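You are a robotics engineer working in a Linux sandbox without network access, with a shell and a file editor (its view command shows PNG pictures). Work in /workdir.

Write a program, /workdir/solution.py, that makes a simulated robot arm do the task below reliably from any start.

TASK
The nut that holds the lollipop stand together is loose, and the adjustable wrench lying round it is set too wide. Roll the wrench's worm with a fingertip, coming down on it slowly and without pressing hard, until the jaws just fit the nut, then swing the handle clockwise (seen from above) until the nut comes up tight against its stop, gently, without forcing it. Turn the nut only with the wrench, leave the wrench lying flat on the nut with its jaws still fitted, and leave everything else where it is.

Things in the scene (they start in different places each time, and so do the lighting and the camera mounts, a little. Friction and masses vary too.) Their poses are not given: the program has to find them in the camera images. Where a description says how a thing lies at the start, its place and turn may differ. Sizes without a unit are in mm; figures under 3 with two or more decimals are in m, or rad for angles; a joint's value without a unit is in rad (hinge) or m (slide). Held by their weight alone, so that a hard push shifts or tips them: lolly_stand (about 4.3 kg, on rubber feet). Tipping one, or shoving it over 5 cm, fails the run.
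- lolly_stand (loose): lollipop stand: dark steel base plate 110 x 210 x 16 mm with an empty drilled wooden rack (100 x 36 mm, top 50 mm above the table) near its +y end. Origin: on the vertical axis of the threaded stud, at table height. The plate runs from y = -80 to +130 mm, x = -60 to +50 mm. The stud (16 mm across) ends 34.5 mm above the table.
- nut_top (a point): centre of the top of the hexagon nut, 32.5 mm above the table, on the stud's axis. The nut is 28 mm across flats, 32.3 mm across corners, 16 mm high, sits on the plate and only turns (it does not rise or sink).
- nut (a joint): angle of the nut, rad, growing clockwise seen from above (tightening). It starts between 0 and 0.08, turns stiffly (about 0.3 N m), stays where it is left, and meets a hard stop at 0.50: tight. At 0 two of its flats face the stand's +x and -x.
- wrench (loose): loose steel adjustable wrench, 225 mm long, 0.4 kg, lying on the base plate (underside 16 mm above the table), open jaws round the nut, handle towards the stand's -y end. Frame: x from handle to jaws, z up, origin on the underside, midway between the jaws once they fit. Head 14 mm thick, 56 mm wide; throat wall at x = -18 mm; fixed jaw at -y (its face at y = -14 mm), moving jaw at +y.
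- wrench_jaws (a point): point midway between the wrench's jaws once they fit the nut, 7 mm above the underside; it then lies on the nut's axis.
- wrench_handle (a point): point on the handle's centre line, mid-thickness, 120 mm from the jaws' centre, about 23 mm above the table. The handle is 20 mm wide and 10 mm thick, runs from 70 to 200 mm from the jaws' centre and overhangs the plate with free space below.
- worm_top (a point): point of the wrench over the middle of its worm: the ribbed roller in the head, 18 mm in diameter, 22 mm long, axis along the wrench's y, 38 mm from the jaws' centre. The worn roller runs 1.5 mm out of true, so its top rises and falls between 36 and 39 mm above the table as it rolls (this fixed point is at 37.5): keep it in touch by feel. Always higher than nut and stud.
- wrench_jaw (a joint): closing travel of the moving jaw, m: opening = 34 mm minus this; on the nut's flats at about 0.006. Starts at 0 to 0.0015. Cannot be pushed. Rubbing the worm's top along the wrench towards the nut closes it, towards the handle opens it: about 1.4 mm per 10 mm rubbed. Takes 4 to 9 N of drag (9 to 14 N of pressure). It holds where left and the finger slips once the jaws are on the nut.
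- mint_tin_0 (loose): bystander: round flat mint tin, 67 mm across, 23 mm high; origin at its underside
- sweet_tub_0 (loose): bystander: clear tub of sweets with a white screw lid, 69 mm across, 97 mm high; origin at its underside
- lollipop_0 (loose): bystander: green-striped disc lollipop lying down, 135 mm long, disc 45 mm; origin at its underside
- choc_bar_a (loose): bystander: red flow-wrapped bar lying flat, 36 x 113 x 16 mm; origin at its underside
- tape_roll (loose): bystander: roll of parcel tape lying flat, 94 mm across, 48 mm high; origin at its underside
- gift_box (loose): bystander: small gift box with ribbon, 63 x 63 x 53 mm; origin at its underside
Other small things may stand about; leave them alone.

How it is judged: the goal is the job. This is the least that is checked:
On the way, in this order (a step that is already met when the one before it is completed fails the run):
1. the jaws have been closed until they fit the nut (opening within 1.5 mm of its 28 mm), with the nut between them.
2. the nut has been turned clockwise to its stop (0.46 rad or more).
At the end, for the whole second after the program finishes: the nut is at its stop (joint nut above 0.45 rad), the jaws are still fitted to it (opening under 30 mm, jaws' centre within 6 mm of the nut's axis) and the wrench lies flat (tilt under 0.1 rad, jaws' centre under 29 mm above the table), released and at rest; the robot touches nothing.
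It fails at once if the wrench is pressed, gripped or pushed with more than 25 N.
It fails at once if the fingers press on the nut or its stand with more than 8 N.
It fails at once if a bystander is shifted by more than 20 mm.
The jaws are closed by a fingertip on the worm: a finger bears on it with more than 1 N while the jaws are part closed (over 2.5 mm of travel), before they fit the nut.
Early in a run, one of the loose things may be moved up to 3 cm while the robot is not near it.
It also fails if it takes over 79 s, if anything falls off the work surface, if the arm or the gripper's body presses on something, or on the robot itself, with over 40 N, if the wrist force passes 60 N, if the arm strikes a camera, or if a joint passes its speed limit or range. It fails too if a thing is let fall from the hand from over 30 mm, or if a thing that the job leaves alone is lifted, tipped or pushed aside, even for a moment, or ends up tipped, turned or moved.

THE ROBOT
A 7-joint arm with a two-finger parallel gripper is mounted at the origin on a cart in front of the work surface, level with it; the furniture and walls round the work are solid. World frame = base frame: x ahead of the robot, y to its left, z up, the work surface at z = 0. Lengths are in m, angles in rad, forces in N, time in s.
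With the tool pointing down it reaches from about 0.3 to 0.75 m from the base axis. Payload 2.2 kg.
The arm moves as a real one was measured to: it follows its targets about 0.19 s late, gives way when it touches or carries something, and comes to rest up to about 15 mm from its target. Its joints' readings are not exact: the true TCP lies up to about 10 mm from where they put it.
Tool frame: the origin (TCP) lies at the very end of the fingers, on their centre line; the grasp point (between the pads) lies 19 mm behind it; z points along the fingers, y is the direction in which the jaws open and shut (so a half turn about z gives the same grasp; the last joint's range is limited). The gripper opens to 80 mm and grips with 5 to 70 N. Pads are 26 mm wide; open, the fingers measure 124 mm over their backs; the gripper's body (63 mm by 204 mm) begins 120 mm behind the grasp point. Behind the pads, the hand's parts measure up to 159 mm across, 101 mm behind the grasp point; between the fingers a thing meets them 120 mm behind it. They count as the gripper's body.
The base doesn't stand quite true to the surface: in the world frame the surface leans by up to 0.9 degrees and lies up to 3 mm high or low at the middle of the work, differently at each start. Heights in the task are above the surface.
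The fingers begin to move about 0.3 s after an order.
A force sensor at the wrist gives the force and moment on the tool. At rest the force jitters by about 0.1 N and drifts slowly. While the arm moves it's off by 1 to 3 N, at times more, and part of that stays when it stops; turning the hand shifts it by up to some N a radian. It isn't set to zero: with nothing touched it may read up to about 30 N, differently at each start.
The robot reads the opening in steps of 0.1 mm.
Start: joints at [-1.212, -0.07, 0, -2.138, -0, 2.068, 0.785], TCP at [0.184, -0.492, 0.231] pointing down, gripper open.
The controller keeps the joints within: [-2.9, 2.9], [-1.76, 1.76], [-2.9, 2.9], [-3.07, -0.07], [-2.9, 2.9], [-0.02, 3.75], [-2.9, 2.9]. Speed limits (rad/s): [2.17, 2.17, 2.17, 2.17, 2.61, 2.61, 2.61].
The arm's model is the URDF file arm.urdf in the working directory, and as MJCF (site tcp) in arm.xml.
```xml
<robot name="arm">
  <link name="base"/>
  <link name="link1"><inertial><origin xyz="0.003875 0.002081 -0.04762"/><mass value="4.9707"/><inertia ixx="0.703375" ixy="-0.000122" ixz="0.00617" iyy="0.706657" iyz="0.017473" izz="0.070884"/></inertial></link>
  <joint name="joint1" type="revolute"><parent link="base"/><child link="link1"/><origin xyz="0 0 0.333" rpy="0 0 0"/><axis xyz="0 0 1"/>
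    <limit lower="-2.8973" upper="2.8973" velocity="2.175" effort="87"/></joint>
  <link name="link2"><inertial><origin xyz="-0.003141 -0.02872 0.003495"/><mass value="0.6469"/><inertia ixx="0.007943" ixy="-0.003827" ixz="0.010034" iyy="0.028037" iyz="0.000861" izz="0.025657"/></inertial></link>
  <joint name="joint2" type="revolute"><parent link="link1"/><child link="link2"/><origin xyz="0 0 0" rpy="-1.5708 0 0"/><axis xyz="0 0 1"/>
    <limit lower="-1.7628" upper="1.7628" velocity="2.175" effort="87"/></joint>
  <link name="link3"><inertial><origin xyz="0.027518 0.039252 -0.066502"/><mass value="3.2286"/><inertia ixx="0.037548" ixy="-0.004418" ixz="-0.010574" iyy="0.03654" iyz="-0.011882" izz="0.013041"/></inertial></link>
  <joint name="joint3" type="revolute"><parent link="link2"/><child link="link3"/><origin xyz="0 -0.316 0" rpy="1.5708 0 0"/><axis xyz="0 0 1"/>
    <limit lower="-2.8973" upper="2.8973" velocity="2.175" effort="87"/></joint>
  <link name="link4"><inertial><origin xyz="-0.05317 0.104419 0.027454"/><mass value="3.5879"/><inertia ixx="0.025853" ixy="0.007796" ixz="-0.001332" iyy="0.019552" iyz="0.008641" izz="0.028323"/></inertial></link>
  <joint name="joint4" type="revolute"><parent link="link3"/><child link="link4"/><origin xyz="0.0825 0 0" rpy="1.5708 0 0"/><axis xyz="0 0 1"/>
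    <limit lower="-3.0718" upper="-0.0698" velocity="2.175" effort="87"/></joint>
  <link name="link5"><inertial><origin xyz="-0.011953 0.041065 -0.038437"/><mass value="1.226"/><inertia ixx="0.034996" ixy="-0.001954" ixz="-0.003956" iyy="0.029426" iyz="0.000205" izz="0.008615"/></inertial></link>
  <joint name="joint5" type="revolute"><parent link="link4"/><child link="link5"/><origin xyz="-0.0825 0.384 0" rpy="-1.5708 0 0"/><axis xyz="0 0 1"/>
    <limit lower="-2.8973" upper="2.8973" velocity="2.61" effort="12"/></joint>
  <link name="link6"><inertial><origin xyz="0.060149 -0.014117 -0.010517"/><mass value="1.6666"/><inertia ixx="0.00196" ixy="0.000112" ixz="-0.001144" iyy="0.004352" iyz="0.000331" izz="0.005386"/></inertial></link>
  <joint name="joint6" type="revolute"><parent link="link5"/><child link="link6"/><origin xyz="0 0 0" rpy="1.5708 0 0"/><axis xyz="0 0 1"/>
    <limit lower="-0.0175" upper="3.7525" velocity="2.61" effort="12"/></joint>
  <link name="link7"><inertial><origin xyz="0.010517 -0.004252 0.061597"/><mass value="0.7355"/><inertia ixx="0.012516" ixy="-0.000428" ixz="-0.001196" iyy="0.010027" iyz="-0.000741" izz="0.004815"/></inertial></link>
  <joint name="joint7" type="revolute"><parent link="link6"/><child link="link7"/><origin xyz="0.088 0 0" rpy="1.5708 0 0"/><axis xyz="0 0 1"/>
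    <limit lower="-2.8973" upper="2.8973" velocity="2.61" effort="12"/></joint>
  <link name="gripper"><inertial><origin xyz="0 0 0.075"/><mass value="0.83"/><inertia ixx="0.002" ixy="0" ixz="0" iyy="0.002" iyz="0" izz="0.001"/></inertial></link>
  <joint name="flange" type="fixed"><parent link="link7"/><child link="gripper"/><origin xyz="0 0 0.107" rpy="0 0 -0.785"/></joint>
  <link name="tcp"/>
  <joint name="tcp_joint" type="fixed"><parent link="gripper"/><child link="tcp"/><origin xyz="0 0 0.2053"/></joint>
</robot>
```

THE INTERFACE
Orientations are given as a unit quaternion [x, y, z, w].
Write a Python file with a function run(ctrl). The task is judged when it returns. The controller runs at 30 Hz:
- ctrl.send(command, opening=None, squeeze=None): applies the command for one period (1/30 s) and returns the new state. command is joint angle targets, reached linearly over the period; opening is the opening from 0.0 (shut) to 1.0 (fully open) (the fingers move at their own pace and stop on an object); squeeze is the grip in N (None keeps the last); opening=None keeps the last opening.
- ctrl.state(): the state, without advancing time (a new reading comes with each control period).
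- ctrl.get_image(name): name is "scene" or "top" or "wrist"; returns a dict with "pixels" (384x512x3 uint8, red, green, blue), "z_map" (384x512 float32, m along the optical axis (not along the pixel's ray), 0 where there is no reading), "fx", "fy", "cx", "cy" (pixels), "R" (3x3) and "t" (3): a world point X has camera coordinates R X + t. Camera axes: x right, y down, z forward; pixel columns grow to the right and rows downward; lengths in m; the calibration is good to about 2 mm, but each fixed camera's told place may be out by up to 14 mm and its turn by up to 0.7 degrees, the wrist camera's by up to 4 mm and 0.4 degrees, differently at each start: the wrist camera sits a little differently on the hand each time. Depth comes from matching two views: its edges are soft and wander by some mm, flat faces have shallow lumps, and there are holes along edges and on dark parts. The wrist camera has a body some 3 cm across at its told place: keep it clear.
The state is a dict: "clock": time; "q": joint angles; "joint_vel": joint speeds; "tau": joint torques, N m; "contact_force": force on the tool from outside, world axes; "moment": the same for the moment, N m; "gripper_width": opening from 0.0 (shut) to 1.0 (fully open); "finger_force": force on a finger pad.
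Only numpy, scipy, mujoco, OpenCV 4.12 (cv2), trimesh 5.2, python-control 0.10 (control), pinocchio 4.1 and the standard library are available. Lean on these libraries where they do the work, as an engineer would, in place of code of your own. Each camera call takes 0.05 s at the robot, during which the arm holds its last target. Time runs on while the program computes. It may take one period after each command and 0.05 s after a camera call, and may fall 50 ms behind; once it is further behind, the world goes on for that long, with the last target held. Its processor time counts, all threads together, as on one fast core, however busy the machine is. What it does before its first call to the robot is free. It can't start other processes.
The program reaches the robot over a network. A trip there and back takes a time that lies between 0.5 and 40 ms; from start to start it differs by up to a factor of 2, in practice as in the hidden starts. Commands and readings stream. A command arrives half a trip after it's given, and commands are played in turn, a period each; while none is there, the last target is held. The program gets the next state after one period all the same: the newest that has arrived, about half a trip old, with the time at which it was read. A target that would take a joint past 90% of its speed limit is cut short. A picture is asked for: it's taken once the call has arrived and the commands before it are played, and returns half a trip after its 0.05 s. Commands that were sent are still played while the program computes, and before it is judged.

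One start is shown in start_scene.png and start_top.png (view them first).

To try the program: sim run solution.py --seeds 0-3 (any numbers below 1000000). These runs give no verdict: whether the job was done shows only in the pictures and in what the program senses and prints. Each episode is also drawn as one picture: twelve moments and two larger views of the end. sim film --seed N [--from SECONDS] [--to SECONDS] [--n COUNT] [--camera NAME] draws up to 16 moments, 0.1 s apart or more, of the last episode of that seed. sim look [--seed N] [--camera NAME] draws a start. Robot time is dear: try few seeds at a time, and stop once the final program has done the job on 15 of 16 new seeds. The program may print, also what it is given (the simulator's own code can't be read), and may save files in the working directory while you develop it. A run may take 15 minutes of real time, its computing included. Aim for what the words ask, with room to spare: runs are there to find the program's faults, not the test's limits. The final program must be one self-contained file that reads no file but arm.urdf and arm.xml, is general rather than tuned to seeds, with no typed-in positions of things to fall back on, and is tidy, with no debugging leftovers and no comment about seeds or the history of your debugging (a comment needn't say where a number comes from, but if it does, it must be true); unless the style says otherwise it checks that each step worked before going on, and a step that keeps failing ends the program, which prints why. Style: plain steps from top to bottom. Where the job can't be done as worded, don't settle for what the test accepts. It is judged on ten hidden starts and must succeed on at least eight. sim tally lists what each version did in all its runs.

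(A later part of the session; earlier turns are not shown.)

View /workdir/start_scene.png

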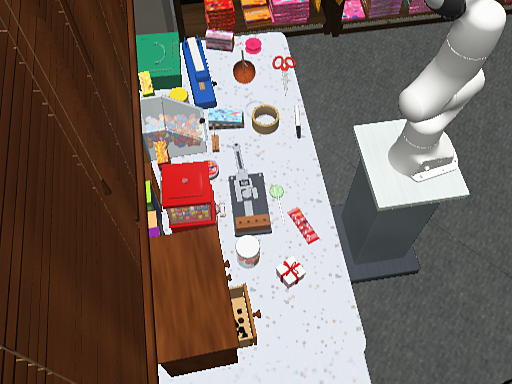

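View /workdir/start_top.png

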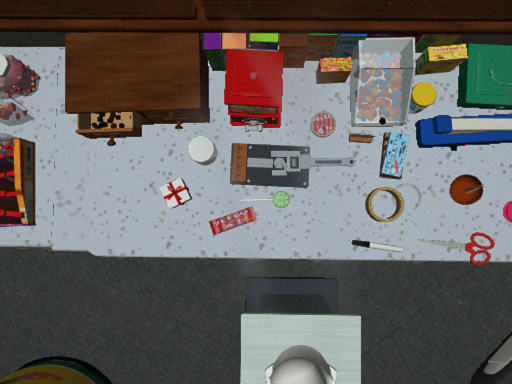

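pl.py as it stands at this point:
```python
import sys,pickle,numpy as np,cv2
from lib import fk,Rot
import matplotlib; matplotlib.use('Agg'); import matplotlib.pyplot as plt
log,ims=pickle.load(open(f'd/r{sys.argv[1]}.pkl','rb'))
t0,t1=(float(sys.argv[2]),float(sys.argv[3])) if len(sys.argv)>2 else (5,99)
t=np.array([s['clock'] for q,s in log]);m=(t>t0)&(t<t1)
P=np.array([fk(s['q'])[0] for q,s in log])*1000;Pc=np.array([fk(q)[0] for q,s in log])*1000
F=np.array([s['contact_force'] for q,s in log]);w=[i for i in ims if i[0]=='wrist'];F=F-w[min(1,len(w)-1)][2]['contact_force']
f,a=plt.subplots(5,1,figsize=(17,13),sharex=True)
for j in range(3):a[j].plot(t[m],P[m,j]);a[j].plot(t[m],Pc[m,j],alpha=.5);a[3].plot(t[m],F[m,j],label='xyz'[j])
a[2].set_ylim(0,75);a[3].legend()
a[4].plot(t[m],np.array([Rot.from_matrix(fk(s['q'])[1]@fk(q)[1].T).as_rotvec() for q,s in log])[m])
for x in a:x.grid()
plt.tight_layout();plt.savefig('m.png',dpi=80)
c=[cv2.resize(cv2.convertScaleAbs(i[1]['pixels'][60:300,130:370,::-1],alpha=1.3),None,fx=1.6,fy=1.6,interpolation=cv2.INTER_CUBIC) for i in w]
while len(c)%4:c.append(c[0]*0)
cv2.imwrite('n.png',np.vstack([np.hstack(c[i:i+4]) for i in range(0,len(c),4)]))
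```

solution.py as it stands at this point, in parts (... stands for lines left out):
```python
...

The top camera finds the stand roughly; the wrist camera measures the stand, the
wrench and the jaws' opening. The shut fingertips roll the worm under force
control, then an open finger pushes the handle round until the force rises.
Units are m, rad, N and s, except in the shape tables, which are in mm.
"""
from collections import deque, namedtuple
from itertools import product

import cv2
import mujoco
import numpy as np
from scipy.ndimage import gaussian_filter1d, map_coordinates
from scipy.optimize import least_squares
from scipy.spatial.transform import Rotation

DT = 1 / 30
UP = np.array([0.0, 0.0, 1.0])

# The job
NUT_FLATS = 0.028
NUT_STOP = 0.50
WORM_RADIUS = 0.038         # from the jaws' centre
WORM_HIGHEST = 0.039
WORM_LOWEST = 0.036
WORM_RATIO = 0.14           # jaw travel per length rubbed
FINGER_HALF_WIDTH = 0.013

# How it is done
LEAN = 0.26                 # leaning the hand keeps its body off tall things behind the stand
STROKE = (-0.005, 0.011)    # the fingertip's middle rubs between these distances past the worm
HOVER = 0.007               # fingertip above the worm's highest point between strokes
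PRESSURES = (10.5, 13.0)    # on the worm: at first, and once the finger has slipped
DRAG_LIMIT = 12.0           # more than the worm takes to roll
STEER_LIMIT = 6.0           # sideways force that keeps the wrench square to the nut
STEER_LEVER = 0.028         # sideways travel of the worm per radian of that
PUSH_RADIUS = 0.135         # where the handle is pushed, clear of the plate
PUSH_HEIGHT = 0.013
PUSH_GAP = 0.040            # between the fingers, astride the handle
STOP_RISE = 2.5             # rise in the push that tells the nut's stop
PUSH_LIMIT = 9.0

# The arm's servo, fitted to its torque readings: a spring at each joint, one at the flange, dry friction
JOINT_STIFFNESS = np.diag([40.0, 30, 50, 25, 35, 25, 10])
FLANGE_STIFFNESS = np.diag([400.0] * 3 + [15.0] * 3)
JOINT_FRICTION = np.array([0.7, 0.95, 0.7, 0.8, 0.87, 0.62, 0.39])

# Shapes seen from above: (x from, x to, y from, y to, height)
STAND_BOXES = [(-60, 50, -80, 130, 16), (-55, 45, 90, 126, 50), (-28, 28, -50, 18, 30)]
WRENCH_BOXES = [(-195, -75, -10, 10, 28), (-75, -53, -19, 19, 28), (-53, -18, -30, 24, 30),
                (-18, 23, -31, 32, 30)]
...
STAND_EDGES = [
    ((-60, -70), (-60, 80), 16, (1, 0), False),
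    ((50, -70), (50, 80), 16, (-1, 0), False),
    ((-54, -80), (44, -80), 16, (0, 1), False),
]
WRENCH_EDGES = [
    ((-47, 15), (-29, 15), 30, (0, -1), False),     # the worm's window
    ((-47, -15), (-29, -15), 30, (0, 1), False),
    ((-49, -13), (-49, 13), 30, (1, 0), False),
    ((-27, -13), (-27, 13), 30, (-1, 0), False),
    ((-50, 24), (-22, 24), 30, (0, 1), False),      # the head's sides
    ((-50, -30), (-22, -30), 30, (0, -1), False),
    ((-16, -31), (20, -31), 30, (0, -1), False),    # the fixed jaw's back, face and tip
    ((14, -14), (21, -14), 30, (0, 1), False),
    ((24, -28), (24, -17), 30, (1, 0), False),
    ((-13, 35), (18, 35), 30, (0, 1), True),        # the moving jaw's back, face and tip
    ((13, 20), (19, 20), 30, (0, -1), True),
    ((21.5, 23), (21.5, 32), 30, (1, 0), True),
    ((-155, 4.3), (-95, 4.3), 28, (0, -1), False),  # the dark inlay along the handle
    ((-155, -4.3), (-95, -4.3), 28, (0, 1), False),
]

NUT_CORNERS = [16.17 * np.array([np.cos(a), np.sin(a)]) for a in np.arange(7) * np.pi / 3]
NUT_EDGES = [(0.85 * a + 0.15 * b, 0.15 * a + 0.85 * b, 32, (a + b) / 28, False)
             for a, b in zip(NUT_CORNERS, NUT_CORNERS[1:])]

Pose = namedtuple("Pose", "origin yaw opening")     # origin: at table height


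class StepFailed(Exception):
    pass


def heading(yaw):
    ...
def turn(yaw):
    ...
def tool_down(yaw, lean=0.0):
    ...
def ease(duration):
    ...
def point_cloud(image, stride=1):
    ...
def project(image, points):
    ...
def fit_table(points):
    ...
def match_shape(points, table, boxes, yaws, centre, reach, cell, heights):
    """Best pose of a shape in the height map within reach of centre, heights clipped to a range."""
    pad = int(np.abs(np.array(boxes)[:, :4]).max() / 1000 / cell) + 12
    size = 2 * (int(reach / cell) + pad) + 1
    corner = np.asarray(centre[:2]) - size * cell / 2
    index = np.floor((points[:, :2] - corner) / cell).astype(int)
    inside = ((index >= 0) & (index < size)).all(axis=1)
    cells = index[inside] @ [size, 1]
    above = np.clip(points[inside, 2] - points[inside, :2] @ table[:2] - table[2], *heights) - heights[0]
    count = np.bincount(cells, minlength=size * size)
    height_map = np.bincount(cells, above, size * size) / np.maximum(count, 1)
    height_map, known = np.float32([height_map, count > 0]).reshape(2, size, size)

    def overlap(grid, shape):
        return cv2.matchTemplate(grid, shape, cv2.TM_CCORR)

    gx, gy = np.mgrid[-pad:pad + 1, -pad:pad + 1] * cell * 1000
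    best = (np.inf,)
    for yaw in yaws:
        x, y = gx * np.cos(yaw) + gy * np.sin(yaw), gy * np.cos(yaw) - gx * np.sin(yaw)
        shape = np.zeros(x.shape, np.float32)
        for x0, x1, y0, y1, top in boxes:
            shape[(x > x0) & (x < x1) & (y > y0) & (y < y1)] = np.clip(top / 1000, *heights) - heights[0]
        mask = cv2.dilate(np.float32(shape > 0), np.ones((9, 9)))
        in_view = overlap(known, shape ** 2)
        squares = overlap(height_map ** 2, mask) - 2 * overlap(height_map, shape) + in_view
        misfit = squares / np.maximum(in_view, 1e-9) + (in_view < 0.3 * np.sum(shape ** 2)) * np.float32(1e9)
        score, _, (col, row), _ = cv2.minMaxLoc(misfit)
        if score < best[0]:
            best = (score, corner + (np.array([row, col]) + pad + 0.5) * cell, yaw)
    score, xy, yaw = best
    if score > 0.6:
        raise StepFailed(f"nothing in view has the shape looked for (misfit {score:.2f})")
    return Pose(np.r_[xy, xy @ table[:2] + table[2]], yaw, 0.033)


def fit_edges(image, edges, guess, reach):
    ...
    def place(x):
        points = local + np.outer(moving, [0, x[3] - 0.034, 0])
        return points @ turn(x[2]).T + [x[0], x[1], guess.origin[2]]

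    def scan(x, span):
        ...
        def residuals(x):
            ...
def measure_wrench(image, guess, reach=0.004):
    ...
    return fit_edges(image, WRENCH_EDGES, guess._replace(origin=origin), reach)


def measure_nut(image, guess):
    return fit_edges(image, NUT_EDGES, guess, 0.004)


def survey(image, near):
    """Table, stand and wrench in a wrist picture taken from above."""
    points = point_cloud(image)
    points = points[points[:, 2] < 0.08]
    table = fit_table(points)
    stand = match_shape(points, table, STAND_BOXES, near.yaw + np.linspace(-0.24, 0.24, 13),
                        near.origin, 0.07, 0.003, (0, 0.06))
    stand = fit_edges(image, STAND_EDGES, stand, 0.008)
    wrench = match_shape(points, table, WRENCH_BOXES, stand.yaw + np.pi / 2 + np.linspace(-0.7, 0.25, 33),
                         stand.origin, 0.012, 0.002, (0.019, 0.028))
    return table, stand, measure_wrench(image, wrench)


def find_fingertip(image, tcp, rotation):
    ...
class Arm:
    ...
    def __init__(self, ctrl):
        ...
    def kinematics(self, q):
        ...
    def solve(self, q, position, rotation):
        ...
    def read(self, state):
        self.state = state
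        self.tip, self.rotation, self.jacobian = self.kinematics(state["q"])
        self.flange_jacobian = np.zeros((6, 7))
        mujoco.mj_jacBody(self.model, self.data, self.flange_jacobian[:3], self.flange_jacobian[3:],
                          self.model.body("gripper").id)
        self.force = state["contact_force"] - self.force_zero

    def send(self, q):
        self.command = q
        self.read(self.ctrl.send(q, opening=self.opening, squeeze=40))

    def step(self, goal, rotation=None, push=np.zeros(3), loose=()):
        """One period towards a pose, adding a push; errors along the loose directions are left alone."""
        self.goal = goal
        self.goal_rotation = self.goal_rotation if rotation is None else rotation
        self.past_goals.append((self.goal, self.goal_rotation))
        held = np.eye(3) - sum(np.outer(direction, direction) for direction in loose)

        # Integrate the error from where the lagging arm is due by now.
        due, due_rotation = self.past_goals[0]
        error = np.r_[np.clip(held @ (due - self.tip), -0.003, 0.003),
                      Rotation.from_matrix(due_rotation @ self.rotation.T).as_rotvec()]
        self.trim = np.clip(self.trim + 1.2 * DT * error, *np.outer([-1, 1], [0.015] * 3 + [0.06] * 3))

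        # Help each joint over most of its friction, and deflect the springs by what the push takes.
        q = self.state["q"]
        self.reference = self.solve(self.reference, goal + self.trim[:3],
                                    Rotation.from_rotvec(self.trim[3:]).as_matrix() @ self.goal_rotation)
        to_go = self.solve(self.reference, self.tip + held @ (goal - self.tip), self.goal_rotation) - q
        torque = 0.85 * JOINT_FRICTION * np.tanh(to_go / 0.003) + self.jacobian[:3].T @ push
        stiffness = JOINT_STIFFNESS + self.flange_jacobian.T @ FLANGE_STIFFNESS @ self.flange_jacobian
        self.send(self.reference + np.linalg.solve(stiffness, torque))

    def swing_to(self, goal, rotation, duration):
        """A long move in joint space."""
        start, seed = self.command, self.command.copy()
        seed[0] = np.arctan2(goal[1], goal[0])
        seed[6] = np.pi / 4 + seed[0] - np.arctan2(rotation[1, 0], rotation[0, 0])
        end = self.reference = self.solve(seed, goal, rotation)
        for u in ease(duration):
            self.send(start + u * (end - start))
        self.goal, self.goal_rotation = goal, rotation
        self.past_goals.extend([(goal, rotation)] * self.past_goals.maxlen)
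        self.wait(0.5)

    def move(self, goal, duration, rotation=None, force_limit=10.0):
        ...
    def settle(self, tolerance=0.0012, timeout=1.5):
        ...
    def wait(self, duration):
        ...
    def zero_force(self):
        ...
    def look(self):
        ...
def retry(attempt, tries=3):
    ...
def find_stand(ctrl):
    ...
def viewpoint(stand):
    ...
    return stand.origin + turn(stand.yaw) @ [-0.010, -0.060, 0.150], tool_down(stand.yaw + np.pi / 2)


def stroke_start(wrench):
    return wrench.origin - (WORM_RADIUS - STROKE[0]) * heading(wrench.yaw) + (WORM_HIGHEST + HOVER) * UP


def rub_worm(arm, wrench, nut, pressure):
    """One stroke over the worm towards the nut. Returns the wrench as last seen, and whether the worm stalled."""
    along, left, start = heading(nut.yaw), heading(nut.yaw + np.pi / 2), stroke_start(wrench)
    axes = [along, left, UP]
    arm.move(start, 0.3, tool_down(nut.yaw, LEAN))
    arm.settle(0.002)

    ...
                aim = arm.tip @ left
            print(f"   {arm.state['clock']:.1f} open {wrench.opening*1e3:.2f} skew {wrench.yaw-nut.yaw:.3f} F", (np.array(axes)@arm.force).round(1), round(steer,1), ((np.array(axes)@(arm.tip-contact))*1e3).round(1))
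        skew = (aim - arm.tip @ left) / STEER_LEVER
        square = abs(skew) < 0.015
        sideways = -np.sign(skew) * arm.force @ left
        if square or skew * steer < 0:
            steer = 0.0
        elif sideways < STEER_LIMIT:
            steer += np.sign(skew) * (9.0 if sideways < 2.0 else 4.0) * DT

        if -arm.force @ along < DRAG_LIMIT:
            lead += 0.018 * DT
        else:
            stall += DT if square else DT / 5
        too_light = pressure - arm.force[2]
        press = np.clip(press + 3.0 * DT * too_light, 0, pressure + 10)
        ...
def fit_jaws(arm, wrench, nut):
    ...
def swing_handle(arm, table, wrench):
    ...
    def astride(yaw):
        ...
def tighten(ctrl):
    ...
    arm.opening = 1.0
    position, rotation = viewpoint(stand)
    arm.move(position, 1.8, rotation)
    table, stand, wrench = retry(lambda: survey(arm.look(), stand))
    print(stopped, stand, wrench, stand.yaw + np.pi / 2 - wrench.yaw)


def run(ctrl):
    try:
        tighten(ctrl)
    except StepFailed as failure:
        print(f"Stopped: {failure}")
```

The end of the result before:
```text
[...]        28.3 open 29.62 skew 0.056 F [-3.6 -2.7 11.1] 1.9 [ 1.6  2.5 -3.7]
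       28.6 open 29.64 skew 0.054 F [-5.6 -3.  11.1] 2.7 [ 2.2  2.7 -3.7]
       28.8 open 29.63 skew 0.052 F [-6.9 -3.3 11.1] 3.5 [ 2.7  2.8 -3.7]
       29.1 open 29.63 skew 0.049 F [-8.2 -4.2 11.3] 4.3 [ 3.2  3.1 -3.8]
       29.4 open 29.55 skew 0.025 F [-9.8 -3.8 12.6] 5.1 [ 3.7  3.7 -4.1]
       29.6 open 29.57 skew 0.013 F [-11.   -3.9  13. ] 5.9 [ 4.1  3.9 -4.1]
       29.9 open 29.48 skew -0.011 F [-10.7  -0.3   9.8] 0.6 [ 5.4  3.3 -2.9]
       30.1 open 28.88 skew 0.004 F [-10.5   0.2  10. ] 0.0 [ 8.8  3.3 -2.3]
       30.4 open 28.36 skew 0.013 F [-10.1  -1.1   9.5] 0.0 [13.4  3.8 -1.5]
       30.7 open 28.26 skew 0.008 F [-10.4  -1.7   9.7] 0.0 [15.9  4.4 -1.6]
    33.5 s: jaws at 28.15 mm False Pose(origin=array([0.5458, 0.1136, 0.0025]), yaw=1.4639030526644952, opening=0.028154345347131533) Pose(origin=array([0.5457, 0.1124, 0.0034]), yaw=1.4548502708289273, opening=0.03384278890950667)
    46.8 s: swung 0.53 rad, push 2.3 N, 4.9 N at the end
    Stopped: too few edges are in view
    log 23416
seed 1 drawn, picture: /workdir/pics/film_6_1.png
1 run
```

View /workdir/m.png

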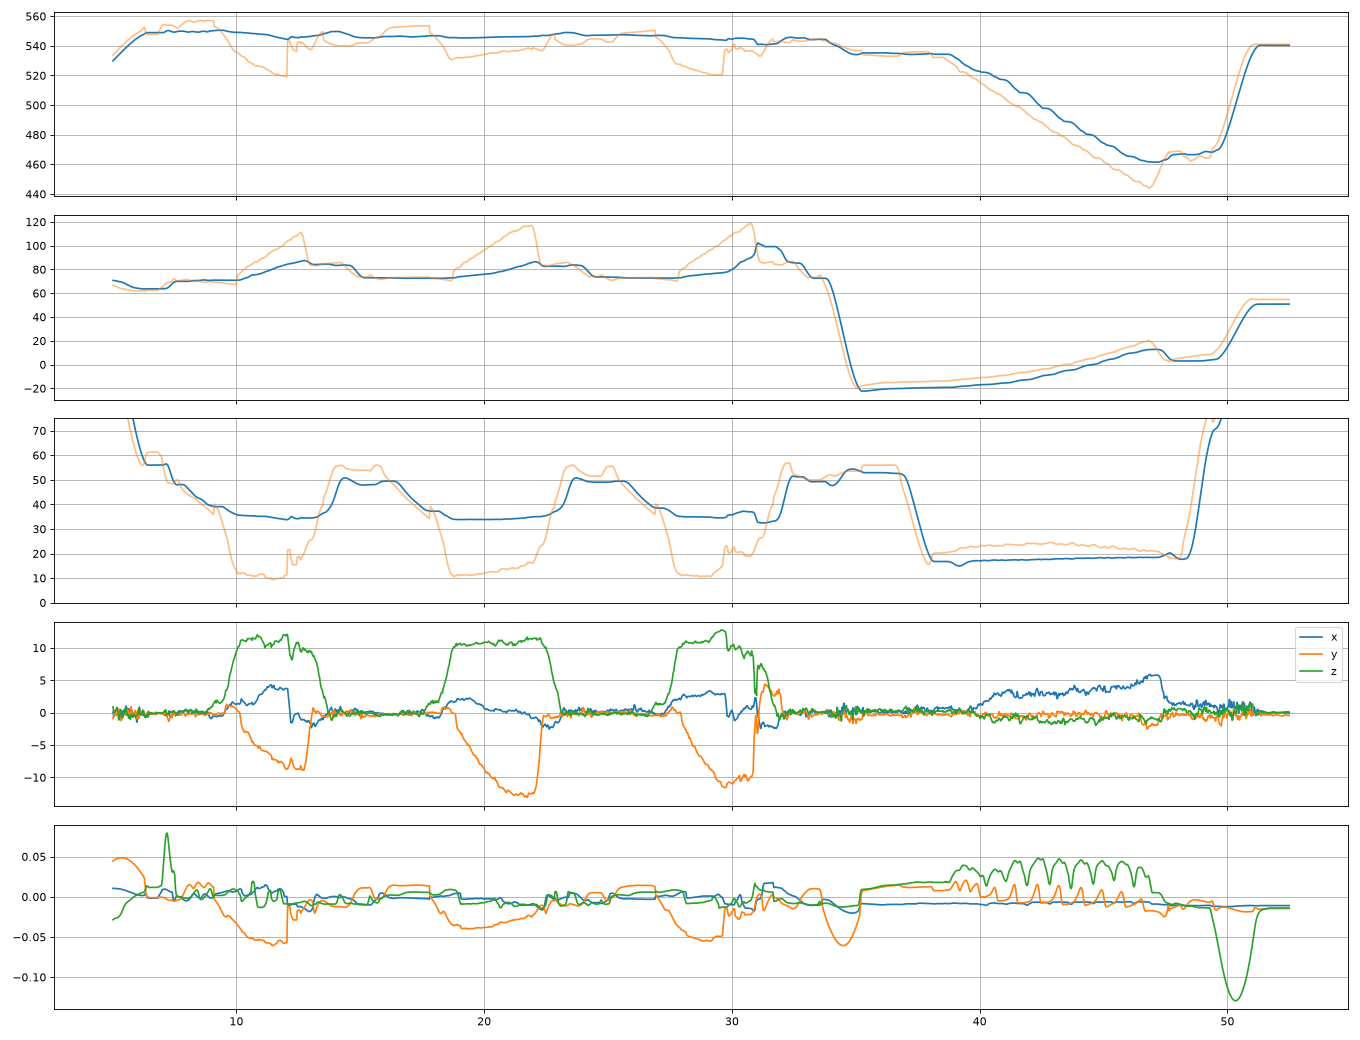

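```bash
cd /workdir; cat > t5.py <<'E'
from solution import *
import solution as S,pickle,traceback,sys
log,ims=pickle.load(open('d/r23416.pkl','rb'));w=[i[1] for i in ims if i[0]=='wrist']
cv2.imwrite('n.png',cv2.resize(w[-1]['pixels'][...,::-1],None,fx=2,fy=2,interpolation=cv2.INTER_CUBIC))
o=S.match_shape
def ms(*a):r=o(*a);print(r);return r
S.match_shape=ms
try:print(survey(w[-1],Pose(np.array([.547,.107,.002]),-.06,0)))
except StepFailed:traceback.print_exc()
E
python3 t5.py
```

View /workdir/n.png

```text
Pose(origin=array([0.547    , 0.101    , 0.0020759]), yaw=np.float64(-0.06), opening=0.033)
Pose(origin=array([0.546837  , 0.10413713, 0.00202114]), yaw=np.float64(0.9901764082897838), opening=0.033)
Traceback (most recent call last):
  File "/workdir/t5.py", line 8, in <module>
    try:print(survey(w[-1],Pose(np.array([.547,.107,.002]),-.06,0)))
              ~~~~~~^^^^^^^^^^^^^^^^^^^^^^^^^^^^^^^^^^^^^^^^^^^^^^^
  File "/workdir/solution.py", line 243, in survey
    return table, stand, measure_wrench(image, wrench)
                         ~~~~~~~~~~~~~~^^^^^^^^^^^^^^^
  File "/workdir/solution.py", line 226, in measure_wrench
    return fit_edges(image, WRENCH_EDGES, guess._replace(origin=origin), reach)
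  File "/workdir/solution.py", line 205, in fit_edges
    raise StepFailed("too few edges are in view")
solution.StepFailed: too few edges are in view
```

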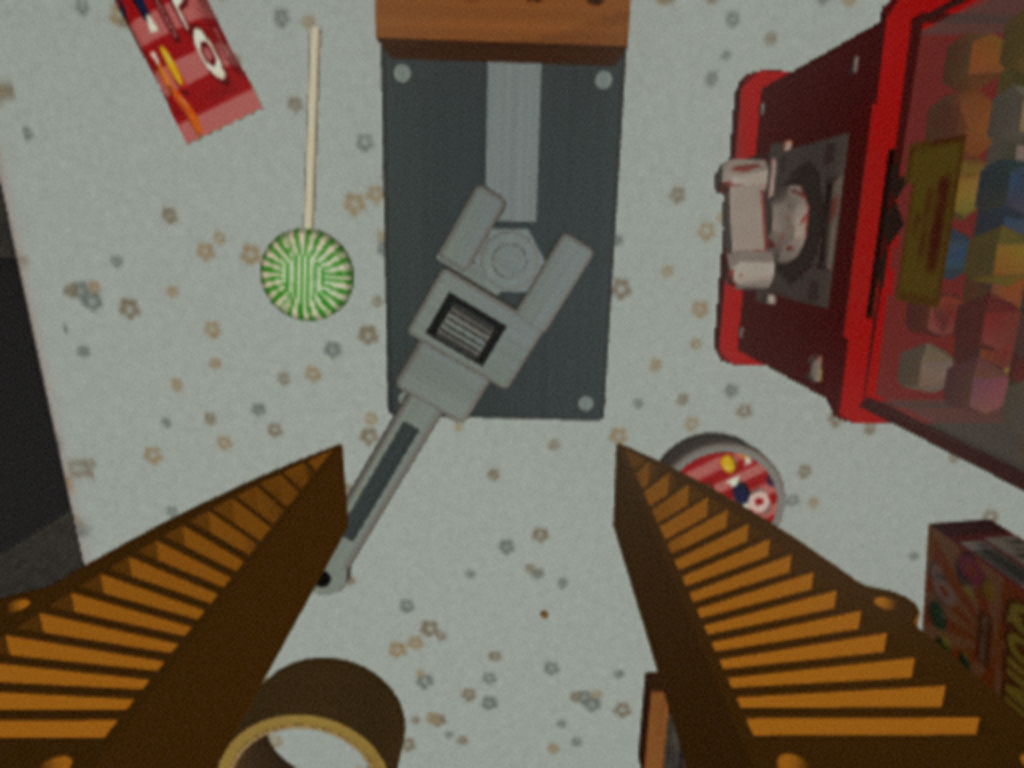

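```bash
cd /workdir; python3 - <<'E'
exec(open('ed.py').read())
rep('(-0.005, 0.011)','(-0.006, 0.009)')
rep('PRESSURES = (10.5, 13.0)','PRESSURES = (11.5, 14.0)')
between('DRAG_LIMIT','STEER_LIMIT','DRAG_LIMIT = 13.5           # more than the worm takes to roll\n')
rep('def survey(image, near):','def survey(image, near, opening):')
rep('stand, 0.008)','stand, 0.011)')
rep('measure_wrench(image, wrench)\n\n\ndef find_f','measure_wrench(image, wrench._replace(opening=opening))\n\n\ndef find_f')
rep('Pose = namedtuple("Pose", "origin yaw opening")     # origin: at table height','Pose = namedtuple("Pose", "origin yaw opening", defaults=[0.0])     # origin: at table height')
rep(', yaw, 0.033)',', yaw)')
rep('WORM_RADIUS = 0.038         # from the jaws\' centre','JAWS_WIDEST = 0.034\nWORM_RADIUS = 0.038         # from the jaws\' centre')
rep('x[3] - 0.034','x[3] - JAWS_WIDEST')
rep('WORM_RADIUS','WORM_SETBACK')
rep("WORM_SETBACK = 0.038         #","WORM_SETBACK = 0.038        #")
between('    def step(self','    def swing_to','''    def step(self, goal, rotation=None, loose=None):
        """One period towards a pose; an error along the loose direction is not trimmed out."""
        self.aim(goal, rotation)
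        due, due_rotation = self.past_goals[0]
        error = due - self.tip
        if loose is not None:
            error -= loose * (loose @ error)
        self.trim[:3] = np.clip(self.trim[:3] + 1.2 * DT * np.clip(error, -0.003, 0.003), -0.015, 0.015)
        to_go = self.solve(self.reference, goal, self.goal_rotation) - self.state["q"]
        self.drive(0.85 * JOINT_FRICTION * np.tanh(to_go / 0.003))

    def bear(self, goal, force):
        """One period in contact: a spring towards the goal, plus a force from the fingertip."""
        self.aim(goal, None)
        self.drive(self.jacobian[:3].T @ force)

    def aim(self, goal, rotation):
        self.goal = goal
        self.goal_rotation = self.goal_rotation if rotation is None else rotation
        self.past_goals.append((self.goal, self.goal_rotation))
        error = Rotation.from_matrix(self.past_goals[0][1] @ self.rotation.T).as_rotvec()
        self.trim[3:] = np.clip(self.trim[3:] + 1.2 * DT * error, -0.06, 0.06)

    def drive(self, torque):
        """Command the trimmed goal, with the servo's springs deflected to give an extra torque."""
        self.reference = self.solve(self.reference, self.goal + self.trim[:3],
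                                    Rotation.from_rotvec(self.trim[3:]).as_matrix() @ self.goal_rotation)
        stiffness = JOINT_STIFFNESS + self.flange_jacobian.T @ FLANGE_STIFFNESS @ self.flange_jacobian
        self.send(self.reference + np.linalg.solve(stiffness, torque))

''')
rep("due, due_rotation = self.past_goals[0]\n        error = due - self.tip","error = self.past_goals[0][0] - self.tip")
rep('        self.force = state["contact_force"]','        self.velocity = self.jacobian[:3] @ state["joint_vel"]\n        self.force = state["contact_force"]')
between('def rub_worm','def run(','''def touch_worm(arm, wrench, nut, pressure):
    """Come down slowly on the worm and build up the pressure. Returns the place and the force ordered."""
    start = stroke_start(wrench)
    arm.move(start, 0.3, tool_down(nut.yaw, LEAN))
    arm.settle(0.002)
    while arm.force[2] < 1.5:
        if arm.goal[2] < wrench.origin[2] + WORM_LOWEST - 0.012:
            raise StepFailed("the fingertip did not meet the worm")
        arm.step(arm.goal - 0.008 * DT * UP)
    contact = np.r_[start[:2], arm.tip[2]]
    for u in ease(0.8):
        arm.bear(contact, -u * (pressure + 1.0) * UP)
    return contact, pressure + 1.0


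def rub_worm(arm, wrench, nut, pressure):
    """One stroke over the worm towards the nut. Returns the wrench as last seen, and whether the worm stalled."""
    along, left = heading(nut.yaw), heading(nut.yaw + np.pi / 2)
    contact, press = touch_worm(arm, wrench, nut, pressure)
    lead, steer, stall = 0.006, 0.0, 0.0
    square_at = arm.tip @ left
    for tick in range(round(4.5 / DT)):
        if tick % 6 == 0:
            with suppress(StepFailed):      # a poor picture is skipped
                wrench = measure_wrench(arm.ctrl.get_image("wrist"), wrench)
                square_at = arm.tip @ left + STEER_LEVER * (wrench.yaw - nut.yaw)
            print(f"   {arm.state['clock']:.1f} open {wrench.opening*1e3:.2f} skew {wrench.yaw-nut.yaw:.3f} F", (np.array([along,left,UP])@arm.force).round(1), round(steer,1), ((np.array([along,left,UP])@(arm.tip-contact))*1e3).round(1))#DBG

        # Jaws askew would jam on the nut's corners, so steer the wrench square to the nut.
        skew = (square_at - arm.tip @ left) / STEER_LEVER
        square = abs(skew) < 0.015
        sideways = -np.sign(skew) * arm.force @ left
        if square or skew * steer < 0:
            steer = 0.0
        elif sideways < STEER_LIMIT:
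            steer += np.sign(skew) * (9.0 if sideways < 2.0 else 4.0) * DT

        # Draw the fingertip along: briskly while it sticks, holding back once it moves.
        speed = arm.velocity @ along
        rate = 0.028 - 2.0 * speed
        if -arm.force @ along > DRAG_LIMIT:
            rate = min(rate, 0.0)
            stall += DT * (1.0 if square else 0.2) * (speed < 0.002)
        lead += rate * DT

        # Follow the roller's rise and fall by feel.
        too_light = pressure - arm.force[2]
        press = np.clip(press + 3.0 * DT * too_light, 0, pressure + 10)
        arm.bear(contact + lead * along, steer * left - (press + 0.4 * too_light) * UP)

        rubbed = (arm.tip - contact) @ along + 0.2 * speed
        dropped = arm.tip[2] < contact[2] - 0.008
        if rubbed > STROKE[1] - STROKE[0] or wrench.opening < NUT_FLATS + 0.0002 or stall > 0.3 or dropped:
            break

    # Let go of the drag before the pressure, so that the fingertip does not shoot forward.
    here = np.r_[arm.tip[:2], contact[2]]
    for _ in range(8):
        arm.bear(here, -press * UP)
    for u in ease(0.5):
        arm.bear(here, -press * (1 - u) * UP)
    arm.move(np.r_[here[:2], stroke_start(wrench)[2]], 0.5, force_limit=20)
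    arm.settle(0.004)
    return wrench, stall > 0.3


def fit_jaws(arm, wrench, nut):
    """Stroke the worm until the jaws are on the nut."""
    pressure = PRESSURES[0]
    while arm.state["clock"] < LAST_STROKE_TIME:
        before = wrench.opening
        wrench, stalled = rub_worm(arm, wrench, nut, pressure)
        arm.move(stroke_start(wrench), 0.7)
        wrench, nut = retry(lambda: measure_jaws(arm.look(), wrench, nut))
        print(f"{arm.state['clock']:.1f} s: the jaws are {1000 * wrench.opening:.1f} mm apart")
        print(stalled, wrench, nut)#DBG
        slipped = before - wrench.opening < 0.4 * WORM_RATIO * (STROKE[1] - STROKE[0])
        if wrench.opening < NUT_FLATS + (0.0008 if stalled or slipped else 0.0004):
            return wrench
        if slipped and not stalled:
            pressure = PRESSURES[1]
    raise StepFailed(f"the jaws stay {1000 * wrench.opening:.1f} mm apart")


def swing_handle(arm, table, wrench):
    """Stand the fingers astride the handle and push it clockwise until the nut is felt to stop."""
    def astride(yaw):
        offset = -PUSH_RADIUS * heading(yaw)
        return wrench.origin + offset + (PUSH_HEIGHT + offset[:2] @ table[:2]) * UP

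    arm.opening = PUSH_GAP / 0.080
    arm.move(astride(wrench.yaw) + 0.040 * UP, 1.5, tool_down(wrench.yaw))
    arm.settle(0.002)
    arm.zero_force()
    arm.move(astride(wrench.yaw), 1.5, force_limit=4.5)
    arm.settle(0.002)
    arm.zero_force()

    slack = (PUSH_GAP / 2 - 0.010) / PUSH_RADIUS
    ordered, recent, turning, stopped = wrench.yaw, deque(maxlen=4), [], False
    while not stopped and ordered > wrench.yaw - 0.9:
        ordered -= 0.012 * DT / PUSH_RADIUS
        forward = heading(ordered + np.pi / 2)
        arm.step(astride(ordered), tool_down(min(wrench.yaw, ordered + 0.04)), loose=forward)
        radial = wrench.origin - arm.tip
        handle_yaw = np.arctan2(radial[1], radial[0]) - slack
        recent.append(-arm.force @ forward)
        push = np.mean(recent)
        if handle_yaw < wrench.yaw - 2 * slack - 0.08:
            turning.append(push)
        stopped = push > (min(PUSH_LIMIT, np.median(turning) + STOP_RISE) if turning else PUSH_LIMIT)
    print(f"{arm.state['clock']:.1f} s: the push on the handle ended at {push:.1f} N")
    print(np.median(turning or [0]), wrench.yaw-handle_yaw-2*slack)#DBG

    # Ease off, centre the fingers on the handle and lift them clear.
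    clear = astride(handle_yaw + 2 * slack)
    arm.move(clear, 0.7, force_limit=PUSH_LIMIT + 4)
    arm.settle(0.003)
    arm.move(clear + 0.05 * UP, 1.0)
    if not stopped:
        raise StepFailed("the handle swung without meeting a stop")


def approach_worm(arm, stand):
    """Survey the stand from above, then bring the shut fingers over the worm and measure again."""
    arm.opening = 1.0
    position, rotation = viewpoint(stand)
    if np.linalg.norm(position - arm.goal) > 0.001:
        arm.move(position, 1.8, rotation)
    table, stand, far = survey(arm.look(), stand, JAWS_WIDEST - 0.0007)
    print(table, stand, far)#DBG
    arm.opening = 0.0
    arm.move(stroke_start(far) + 0.008 * UP, 2.2, tool_down(far.yaw, LEAN))
    arm.settle(0.003)
    image = arm.look()
    arm.tip_offset += find_fingertip(image, arm.tip, arm.rotation)
    wrench = measure_wrench(image, far, 0.009)
    centre = wrench.origin + (stand.origin - far.origin) * [1, 1, 0]
    nut = measure_nut(image, Pose(centre, stand.yaw + np.pi / 2 - 0.04))
    print(arm.tip_offset, wrench, nut)#DBG
    return table, stand, wrench, nut


def inspect(arm, stand):
    """From above, check that the wrench lies fitted and flat. Returns it and the nut's angle."""
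    image = arm.look()
    table, stand, wrench = survey(image, stand, NUT_FLATS)
    nut = measure_nut(image, Pose(np.r_[stand.origin[:2], wrench.origin[2]], wrench.yaw))
    local = (point_cloud(image) - wrench.origin) @ turn(wrench.yaw)
    handle = local[(np.abs(local - [-0.105, 0, 0.028]) < [0.02, 0.006, 0.025]).all(axis=1)]
    if len(handle) < 20:
        raise StepFailed("the handle is not in view")
    tilt = abs(np.median(handle[:, 2]) - 0.028) / 0.090
    off_axis = np.linalg.norm(wrench.origin - nut.origin)
    angle = stand.yaw + np.pi / 2 - nut.yaw
    print(f"{arm.state['clock']:.1f} s: nut at {angle:.3f} rad, jaws {1000 * wrench.opening:.1f} mm apart "
          f"and {1000 * off_axis:.1f} mm off its axis, wrench tilted {tilt:.2f} rad")
    print(stand,wrench,stand.yaw + np.pi / 2 - wrench.yaw)#DBG
    if wrench.opening > NUT_FLATS + 0.0015 or off_axis > 0.005 or tilt > 0.08:
        raise StepFailed("the wrench does not lie flat and fitted on the nut")
    return wrench, angle


def tighten(arm):
    # 1. Find the stand with the top camera and go above it.
    rough = retry(lambda: find_stand(arm.ctrl))
    arm.swing_to(*viewpoint(rough), 3.0)

    # 2. Measure the wrench and the nut with the wrist camera.
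    table, stand, wrench, nut = retry(lambda: approach_worm(arm, rough))

    # 3. Roll the worm until the jaws fit.
    wrench = fit_jaws(arm, wrench, nut)

    # 4. Swing the handle to the stop and check from above; swing again if it stopped short.
    while True:
        swing_handle(arm, table, wrench)
        arm.opening = 1.0
        position, rotation = viewpoint(stand)
        arm.move(position, 1.6, rotation)
        wrench, angle = retry(lambda: inspect(arm, stand))
        if angle > NUT_STOP - 0.03:
            print("Done: the nut is tight and the wrench lies fitted on it.")
            return
        if arm.state["clock"] > LAST_SWING_TIME:
            raise StepFailed(f"the nut stays short of its stop, at {angle:.2f} rad")


''')
between('def run(','    except StepFailed as failure','def run(ctrl):\n    arm = Arm(ctrl)\n    try:\n        tighten(arm)\n')
s+='''        if arm.tip[2] < 0.08:
            arm.move(arm.tip + 0.06 * UP, 1.0, force_limit=np.inf)
    arm.wait(0.3)
'''
rep('def survey(','''def measure_jaws(image, wrench, nut):
    return measure_wrench(image, wrench), measure_nut(image, nut)


def survey(''')
rep('from itertools','from contextlib import suppress\nfrom itertools')
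rep('PUSH_LIMIT = 9.0\n','PUSH_LIMIT = 8.0\nLAST_STROKE_TIME = 50.0     # later than these, the rest of the job would not fit in the time allowed\nLAST_SWING_TIME = 62.0\n')
rep('''        handle_yaw = np.arctan2(radial[1], radial[0]) - slack
''','''        hand_yaw = np.arctan2(radial[1], radial[0])
''')
rep('if handle_yaw < wrench.yaw - 2 * slack - 0.08:','if hand_yaw < wrench.yaw - slack - 0.08:')
rep('wrench.yaw-handle_yaw-2*slack','wrench.yaw-hand_yaw-slack')
rep('astride(handle_yaw + 2 * slack)','astride(hand_yaw + slack)')
save()
E
cp solution.py work.py; sed -i "s/solution.py/work.py/g" ed.py
cat > go.sh <<'E'
grep -v '#DBG' work.py > solution.py; cat work.py harness.py > dev.py; sim run dev.py --seeds $1
E
sh go.sh 1-2;  python3 pl.py 23416
```

View /workdir/m.png

```text
seed 1: ran (52.57 s, 0.49 s of it while the program computed)
  peaks (forces smoothed over 0.04 s; joint_speed as a share of its limit): {'wrist_N': 18.49, 'joint_speed': 0.31}
  printed:
    [-0.0062 -0.017   0.0077] Pose(origin=array([0.5472, 0.1073, 0.0025]), yaw=-0.060253720304931244, opening=0.0) Pose(origin=array([0.5494, 0.1062, 0.0044]), yaw=1.562501942190519, opening=0.03377308002445334)
    [-0.0024 -0.0028  0.    ] Pose(origin=array([0.5479, 0.1109, 0.0035]), yaw=1.5575776119062807, opening=0.033836153962057414) Pose(origin=array([0.5458, 0.1119, 0.0035]), yaw=1.4667703608277334, opening=0.0)
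       9.9 open 33.66 skew 0.096 F [ 1.4 -1.8  8.8] 0.0 [ 0.6  1.7 -3.1]
       10.2 open 33.61 skew 0.097 F [-1.5 -2.6 11.7] 1.5 [ 1.5  1.8 -3.7]
       10.4 open 33.61 skew 0.096 F [-2.6 -2.1 12.2] 2.3 [ 2.1  2.  -3.9]
       10.7 open 33.62 skew 0.081 F [-4.2 -2.1 12.1] 3.7 [ 5.   2.9 -4. ]
       11.0 open 33.59 skew 0.081 F [-4.8 -2.9 12.7] 4.5 [ 5.2  3.1 -4.1]
       11.2 open 33.27 skew 0.080 F [-5.3 -4.1 11.5] 5.3 [ 7.2  3.7 -4.1]
       11.5 open 33.02 skew 0.074 F [-5.7 -4.9 11.3] 6.1 [ 8.9  4.6 -4.4]
       11.7 open 32.66 skew 0.059 F [-6.6 -5.  12. ] 6.9 [10.6  5.9 -4.9]
       12.0 open 32.41 skew 0.037 F [-7.6 -5.1 12.4] 7.7 [12.2  7.  -5.2]
       12.3 open 32.12 skew 0.016 F [-7.7 -2.6 11.6] 0.0 [13.7  7.6 -5.3]
    15.1 s: the jaws are 32.3 mm apart
    False Pose(origin=array([0.5485, 0.1135, 0.0036]), yaw=1.4740509970157127, opening=0.03225114709975118) Pose(origin=array([0.5457, 0.1125, 0.0035]), yaw=1.4577093539733381, opening=0.0)
       18.4 open 31.90 skew 0.026 F [ 1.1 -1.8  8.9] 0.0 [-0.4  2.  -3. ]
       18.7 open 32.10 skew 0.019 F [-2.  -2.6 11.5] 0.0 [ 0.6  2.5 -3.7]
       18.9 open 31.87 skew 0.025 F [-3.7 -2.1 11.2] 1.6 [ 1.3  2.5 -3.6]
       19.2 open 32.02 skew 0.020 F [-5.7 -2.2 11.8] 0.0 [ 2.1  2.8 -3.8]
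       19.5 open 31.92 skew 0.021 F [-7.6 -2.2 11.8] 1.3 [ 2.8  2.6 -3.8]
       19.7 open 31.81 skew 0.021 F [-8.8 -1.6 11.2] 0.1 [ 3.5  2.6 -3.6]
       20.0 open 31.63 skew 0.017 F [-9.7 -1.9 11.9] 1.8 [ 5.1  2.7 -3.8]
       20.2 open 31.23 skew 0.021 F [-10.   -1.3  11.2] 0.3 [ 6.6  2.5 -3.6]
       20.5 open 31.19 skew 0.014 F [-10.9  -2.2  11.9] 1.9 [ 8.   2.6 -3.8]
       20.8 open 30.67 skew 0.023 F [-11.7  -1.1  11.8] 0.6 [ 9.8  2.3 -3.4]
       21.0 open 30.60 skew 0.015 F [-12.5  -2.1  12.4] 0.0 [11.   2.7 -3.5]
       21.3 open 30.22 skew 0.023 F [-12.8  -1.8  12. ] 1.6 [12.8  2.6 -3.2]
    23.9 s: the jaws are 30.1 mm apart
    False Pose(origin=array([0.5472, 0.1136, 0.0036]), yaw=1.5045829834846143, opening=0.030052065830385357) Pose(origin=array([0.5457, 0.1125, 0.0035]), yaw=1.4534507899674594, opening=0.0)
       27.1 open 29.85 skew 0.067 F [ 1.3 -1.4  8.6] 0.0 [-0.4  2.8 -2.9]
       27.4 open 29.87 skew 0.067 F [-1.6 -2.  11.4] 1.5 [ 0.6  3.4 -3.6]
       27.6 open 29.83 skew 0.064 F [-2.9 -2.4 11.7] 2.3 [ 1.2  3.6 -3.7]
       27.9 open 29.89 skew 0.060 F [-4.9 -2.8 11.9] 3.1 [ 2.   3.9 -3.7]
       28.1 open 29.91 skew 0.055 F [-6.8 -3.7 12.4] 3.9 [ 2.7  4.2 -3.8]
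       28.4 open 29.79 skew 0.023 F [-9.  -3.5 13.2] 4.7 [ 3.4  4.9 -3.9]
       28.7 open 29.84 skew -0.007 F [-10.9  -3.   13.5] 0.0 [ 4.   5.4 -3.9]
       28.9 open 29.73 skew -0.009 F [-11.2  -0.4  11.3] 1.5 [ 5.2  4.6 -3.1]
       29.2 open 29.43 skew -0.004 F [-10.9   0.6  10.7] 0.0 [ 6.8  4.3 -2.7]
       29.4 open 28.97 skew 0.010 F [-10.5   0.1  11.8] 0.0 [10.   4.5 -2.2]
       29.7 open 28.42 skew 0.018 F [-9.6 -0.1 12.1] 0.0 [12.7  4.5 -1.8]
    32.3 s: the jaws are 28.3 mm apart
    False Pose(origin=array([0.5459, 0.1141, 0.0023]), yaw=1.4633693405067587, opening=0.028314302195692226) Pose(origin=array([0.5457, 0.1126, 0.0035]), yaw=1.4580405461938888, opening=0.0)
    45.6 s: the push on the handle ended at 4.8 N
    2.2872992757572352 0.5399024852566284
    50.7 s: nut at 0.506 rad, jaws 28.3 mm apart and 0.3 mm off its axis, wrench tilted 0.00 rad
    Pose(origin=array([0.5469, 0.1061, 0.0021]), yaw=-0.05886510380908444, opening=0.0) Pose(origin=array([0.5471, 0.1059, 0.0038]), yaw=0.9942410007230518, opening=0.028284758042656923) 0.5176902222627604
    Done: the nut is tight and the wrench lies fitted on it.
    log 23416
seed 2: ran (52.4 s, 0.44 s of it while the program computed)
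  peaks (forces smoothed over 0.04 s; joint_speed as a share of its limit): {'wrist_N': 19.2, 'joint_speed': 0.28}
  printed:
    [ 0.0116 -0.0049 -0.0046] Pose(origin=array([0.5183, 0.058 , 0.0012]), yaw=-0.06640208194057205, opening=0.0) Pose(origin=array([0.5197, 0.0565, 0.0033]), yaw=1.4436112430397727, opening=0.03313220077562968)
    [-0.0036  0.0008  0.    ] Pose(origin=array([0.5181, 0.0626, 0.0034]), yaw=1.4342942937988588, opening=0.033485519884705016) Pose(origin=array([0.5161, 0.0634, 0.0034]), yaw=1.4840368375764086, opening=0.0)
       10.4 open 33.36 skew -0.053 F [ 1.3 -2.   8.5] 0.0 [ 0.8  1.3 -3. ]
       10.7 open 33.34 skew -0.050 F [-1.6 -2.  10. ] -1.8 [ 1.7  1.4 -3.4]
       10.9 open 33.34 skew -0.050 F [-3.4 -0.1 10.7] -3.6 [ 2.2  0.7 -3.4]
       11.2 open 33.38 skew -0.070 F [-3.8  1.  10.8] -5.4 [ 5.2 -0.3 -3.3]
       11.4 open 33.33 skew -0.069 F [-4.5  2.7 11. ] -6.4 [ 5.4 -0.8 -3.3]
       11.7 open 33.17 skew -0.068 F [-5.7  3.2 11.4] -7.2 [ 6.6 -1.1 -3.5]
       12.0 open 32.72 skew -0.065 F [-6.2  3.9 11.4] -8.0 [ 8.9 -1.6 -3.8]
       12.2 open 32.56 skew -0.031 F [-7.1  3.2 10.6] -8.8 [10.2 -2.7 -3.9]
       12.5 open 32.14 skew 0.021 F [-8.7 -2.5 14. ] -0.3 [11.6 -2.4 -5.2]
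       12.8 open 31.91 skew 0.024 F [-9.3 -2.5 13.5] 1.0 [12.8 -2.3 -5. ]
    15.4 s: the jaws are 31.8 mm apart
    False Pose(origin=array([0.5197, 0.0652, 0.0038]), yaw=1.508969929931808, opening=0.031839853557661044) Pose(origin=array([0.5165, 0.0637, 0.0034]), yaw=1.4858000720594884, opening=0.0)
       18.6 open 31.79 skew 0.044 F [ 1.1 -2.3  8.6] 0.0 [-0.1  2.3 -2.9]
       18.9 open 31.72 skew 0.047 F [-1.6 -2.5 10.9] 0.8 [ 0.8  2.8 -3.6]
       19.2 open 31.77 skew 0.044 F [-3.  -2.  11.4] 2.3 [ 1.6  3.1 -3.7]
       19.4 open 31.72 skew 0.044 F [-5.3 -2.7 11.7] 3.2 [ 2.4  3.3 -3.8]
       19.7 open 31.67 skew 0.042 F [-7.4 -2.9 12.1] 4.0 [ 3.   3.6 -3.9]
       20.0 open 31.75 skew 0.039 F [-8.8 -3.7 12.2] 4.8 [ 3.7  3.8 -4. ]
       20.2 open 31.48 skew 0.038 F [-10.   -4.5  12.2] 5.6 [ 5.1  4.1 -4. ]
       20.5 open 31.23 skew 0.019 F [-10.8  -4.3  13. ] 6.4 [ 6.6  4.5 -4.1]
       20.8 open 30.95 skew 0.002 F [-10.9   0.   11. ] 0.4 [ 8.1  3.4 -3.2]
       21.0 open 30.40 skew 0.004 F [-11.1  -0.6  11.8] 0.0 [10.6  3.6 -3.1]
       21.3 open 30.27 skew 0.004 F [-11.9  -0.   11.7] 0.0 [11.6  3.5 -2.9]
    23.9 s: the jaws are 30.0 mm apart
    False Pose(origin=array([0.5179, 0.0654, 0.0037]), yaw=1.498690620906445, opening=0.030020127051215973) Pose(origin=array([0.5164, 0.0638, 0.0034]), yaw=1.4863889614451058, opening=0.0)
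       27.1 open 29.81 skew 0.038 F [ 1.3 -2.1  7.8] 0.0 [-0.2  2.6 -2.7]
       27.4 open 29.85 skew 0.030 F [-1.5 -2.6 10.4] 0.8 [ 0.8  3.2 -3.5]
       27.7 open 29.93 skew 0.020 F [-3.4 -2.7 11.3] 1.6 [ 1.4  3.4 -3.6]
       27.9 open 29.81 skew 0.021 F [-4.9 -3.  11.4] 0.0 [ 2.1  3.6 -3.6]
       28.2 open 29.95 skew 0.015 F [-6.8 -2.8 11.4] 0.8 [ 2.8  3.6 -3.6]
       28.4 open 29.82 skew 0.014 F [-8.4 -3.  11.1] 0.0 [ 3.3  3.7 -3.5]
       28.7 open 29.71 skew 0.014 F [-10.6  -3.3  11.4] 0.0 [ 4.   3.8 -3.5]
       29.0 open 29.52 skew 0.012 F [-10.8  -2.5  12.2] 0.7 [ 5.8  3.6 -3.3]
       29.2 open 28.85 skew 0.012 F [-10.8  -1.2  13.7] 0.6 [ 8.9  3.3 -2.8]
       29.5 open 28.63 skew 0.017 F [-10.2  -0.2  13.7] 0.6 [11.1  3.1 -2.5]
       29.8 open 28.41 skew 0.016 F [-11.5   1.1  13.1] 0.3 [12.2  3.  -2.3]
       30.0 open 28.35 skew 0.017 F [-13.5   0.5  13.4] 0.0 [13.3  3.2 -2.3]
       30.3 open 28.20 skew 0.020 F [-14.    0.4  12.8] 1.8 [13.9  3.1 -2.1]
    32.8 s: the jaws are 28.2 mm apart
    False Pose(origin=array([0.5164, 0.066 , 0.0022]), yaw=1.4885006654454984, opening=0.02824058578258549) Pose(origin=array([0.5164, 0.0638, 0.0034]), yaw=1.4849075588275045, opening=0.0)
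    45.7 s: the push on the handle ended at 4.9 N
    2.347871745545288 0.5460471191921271
    50.5 s: nut at 0.509 rad, jaws 28.0 mm apart and 1.2 mm off its axis, wrench tilted 0.00 rad
    Pose(origin=array([0.5181, 0.0582, 0.0011]), yaw=-0.06320071617151327, opening=0.0) Pose(origin=array([0.5179, 0.0586, 0.0018]), yaw=0.9928380109569634, opening=0.028042689463309373) 0.5147575996664198
    Done: the nut is tight and the wrench lies fitted on it.
    log 34943
seed 1 drawn, picture: /workdir/pics/film_8_1.png
seed 2 drawn, picture: /workdir/pics/film_8_2.png
2 run
```

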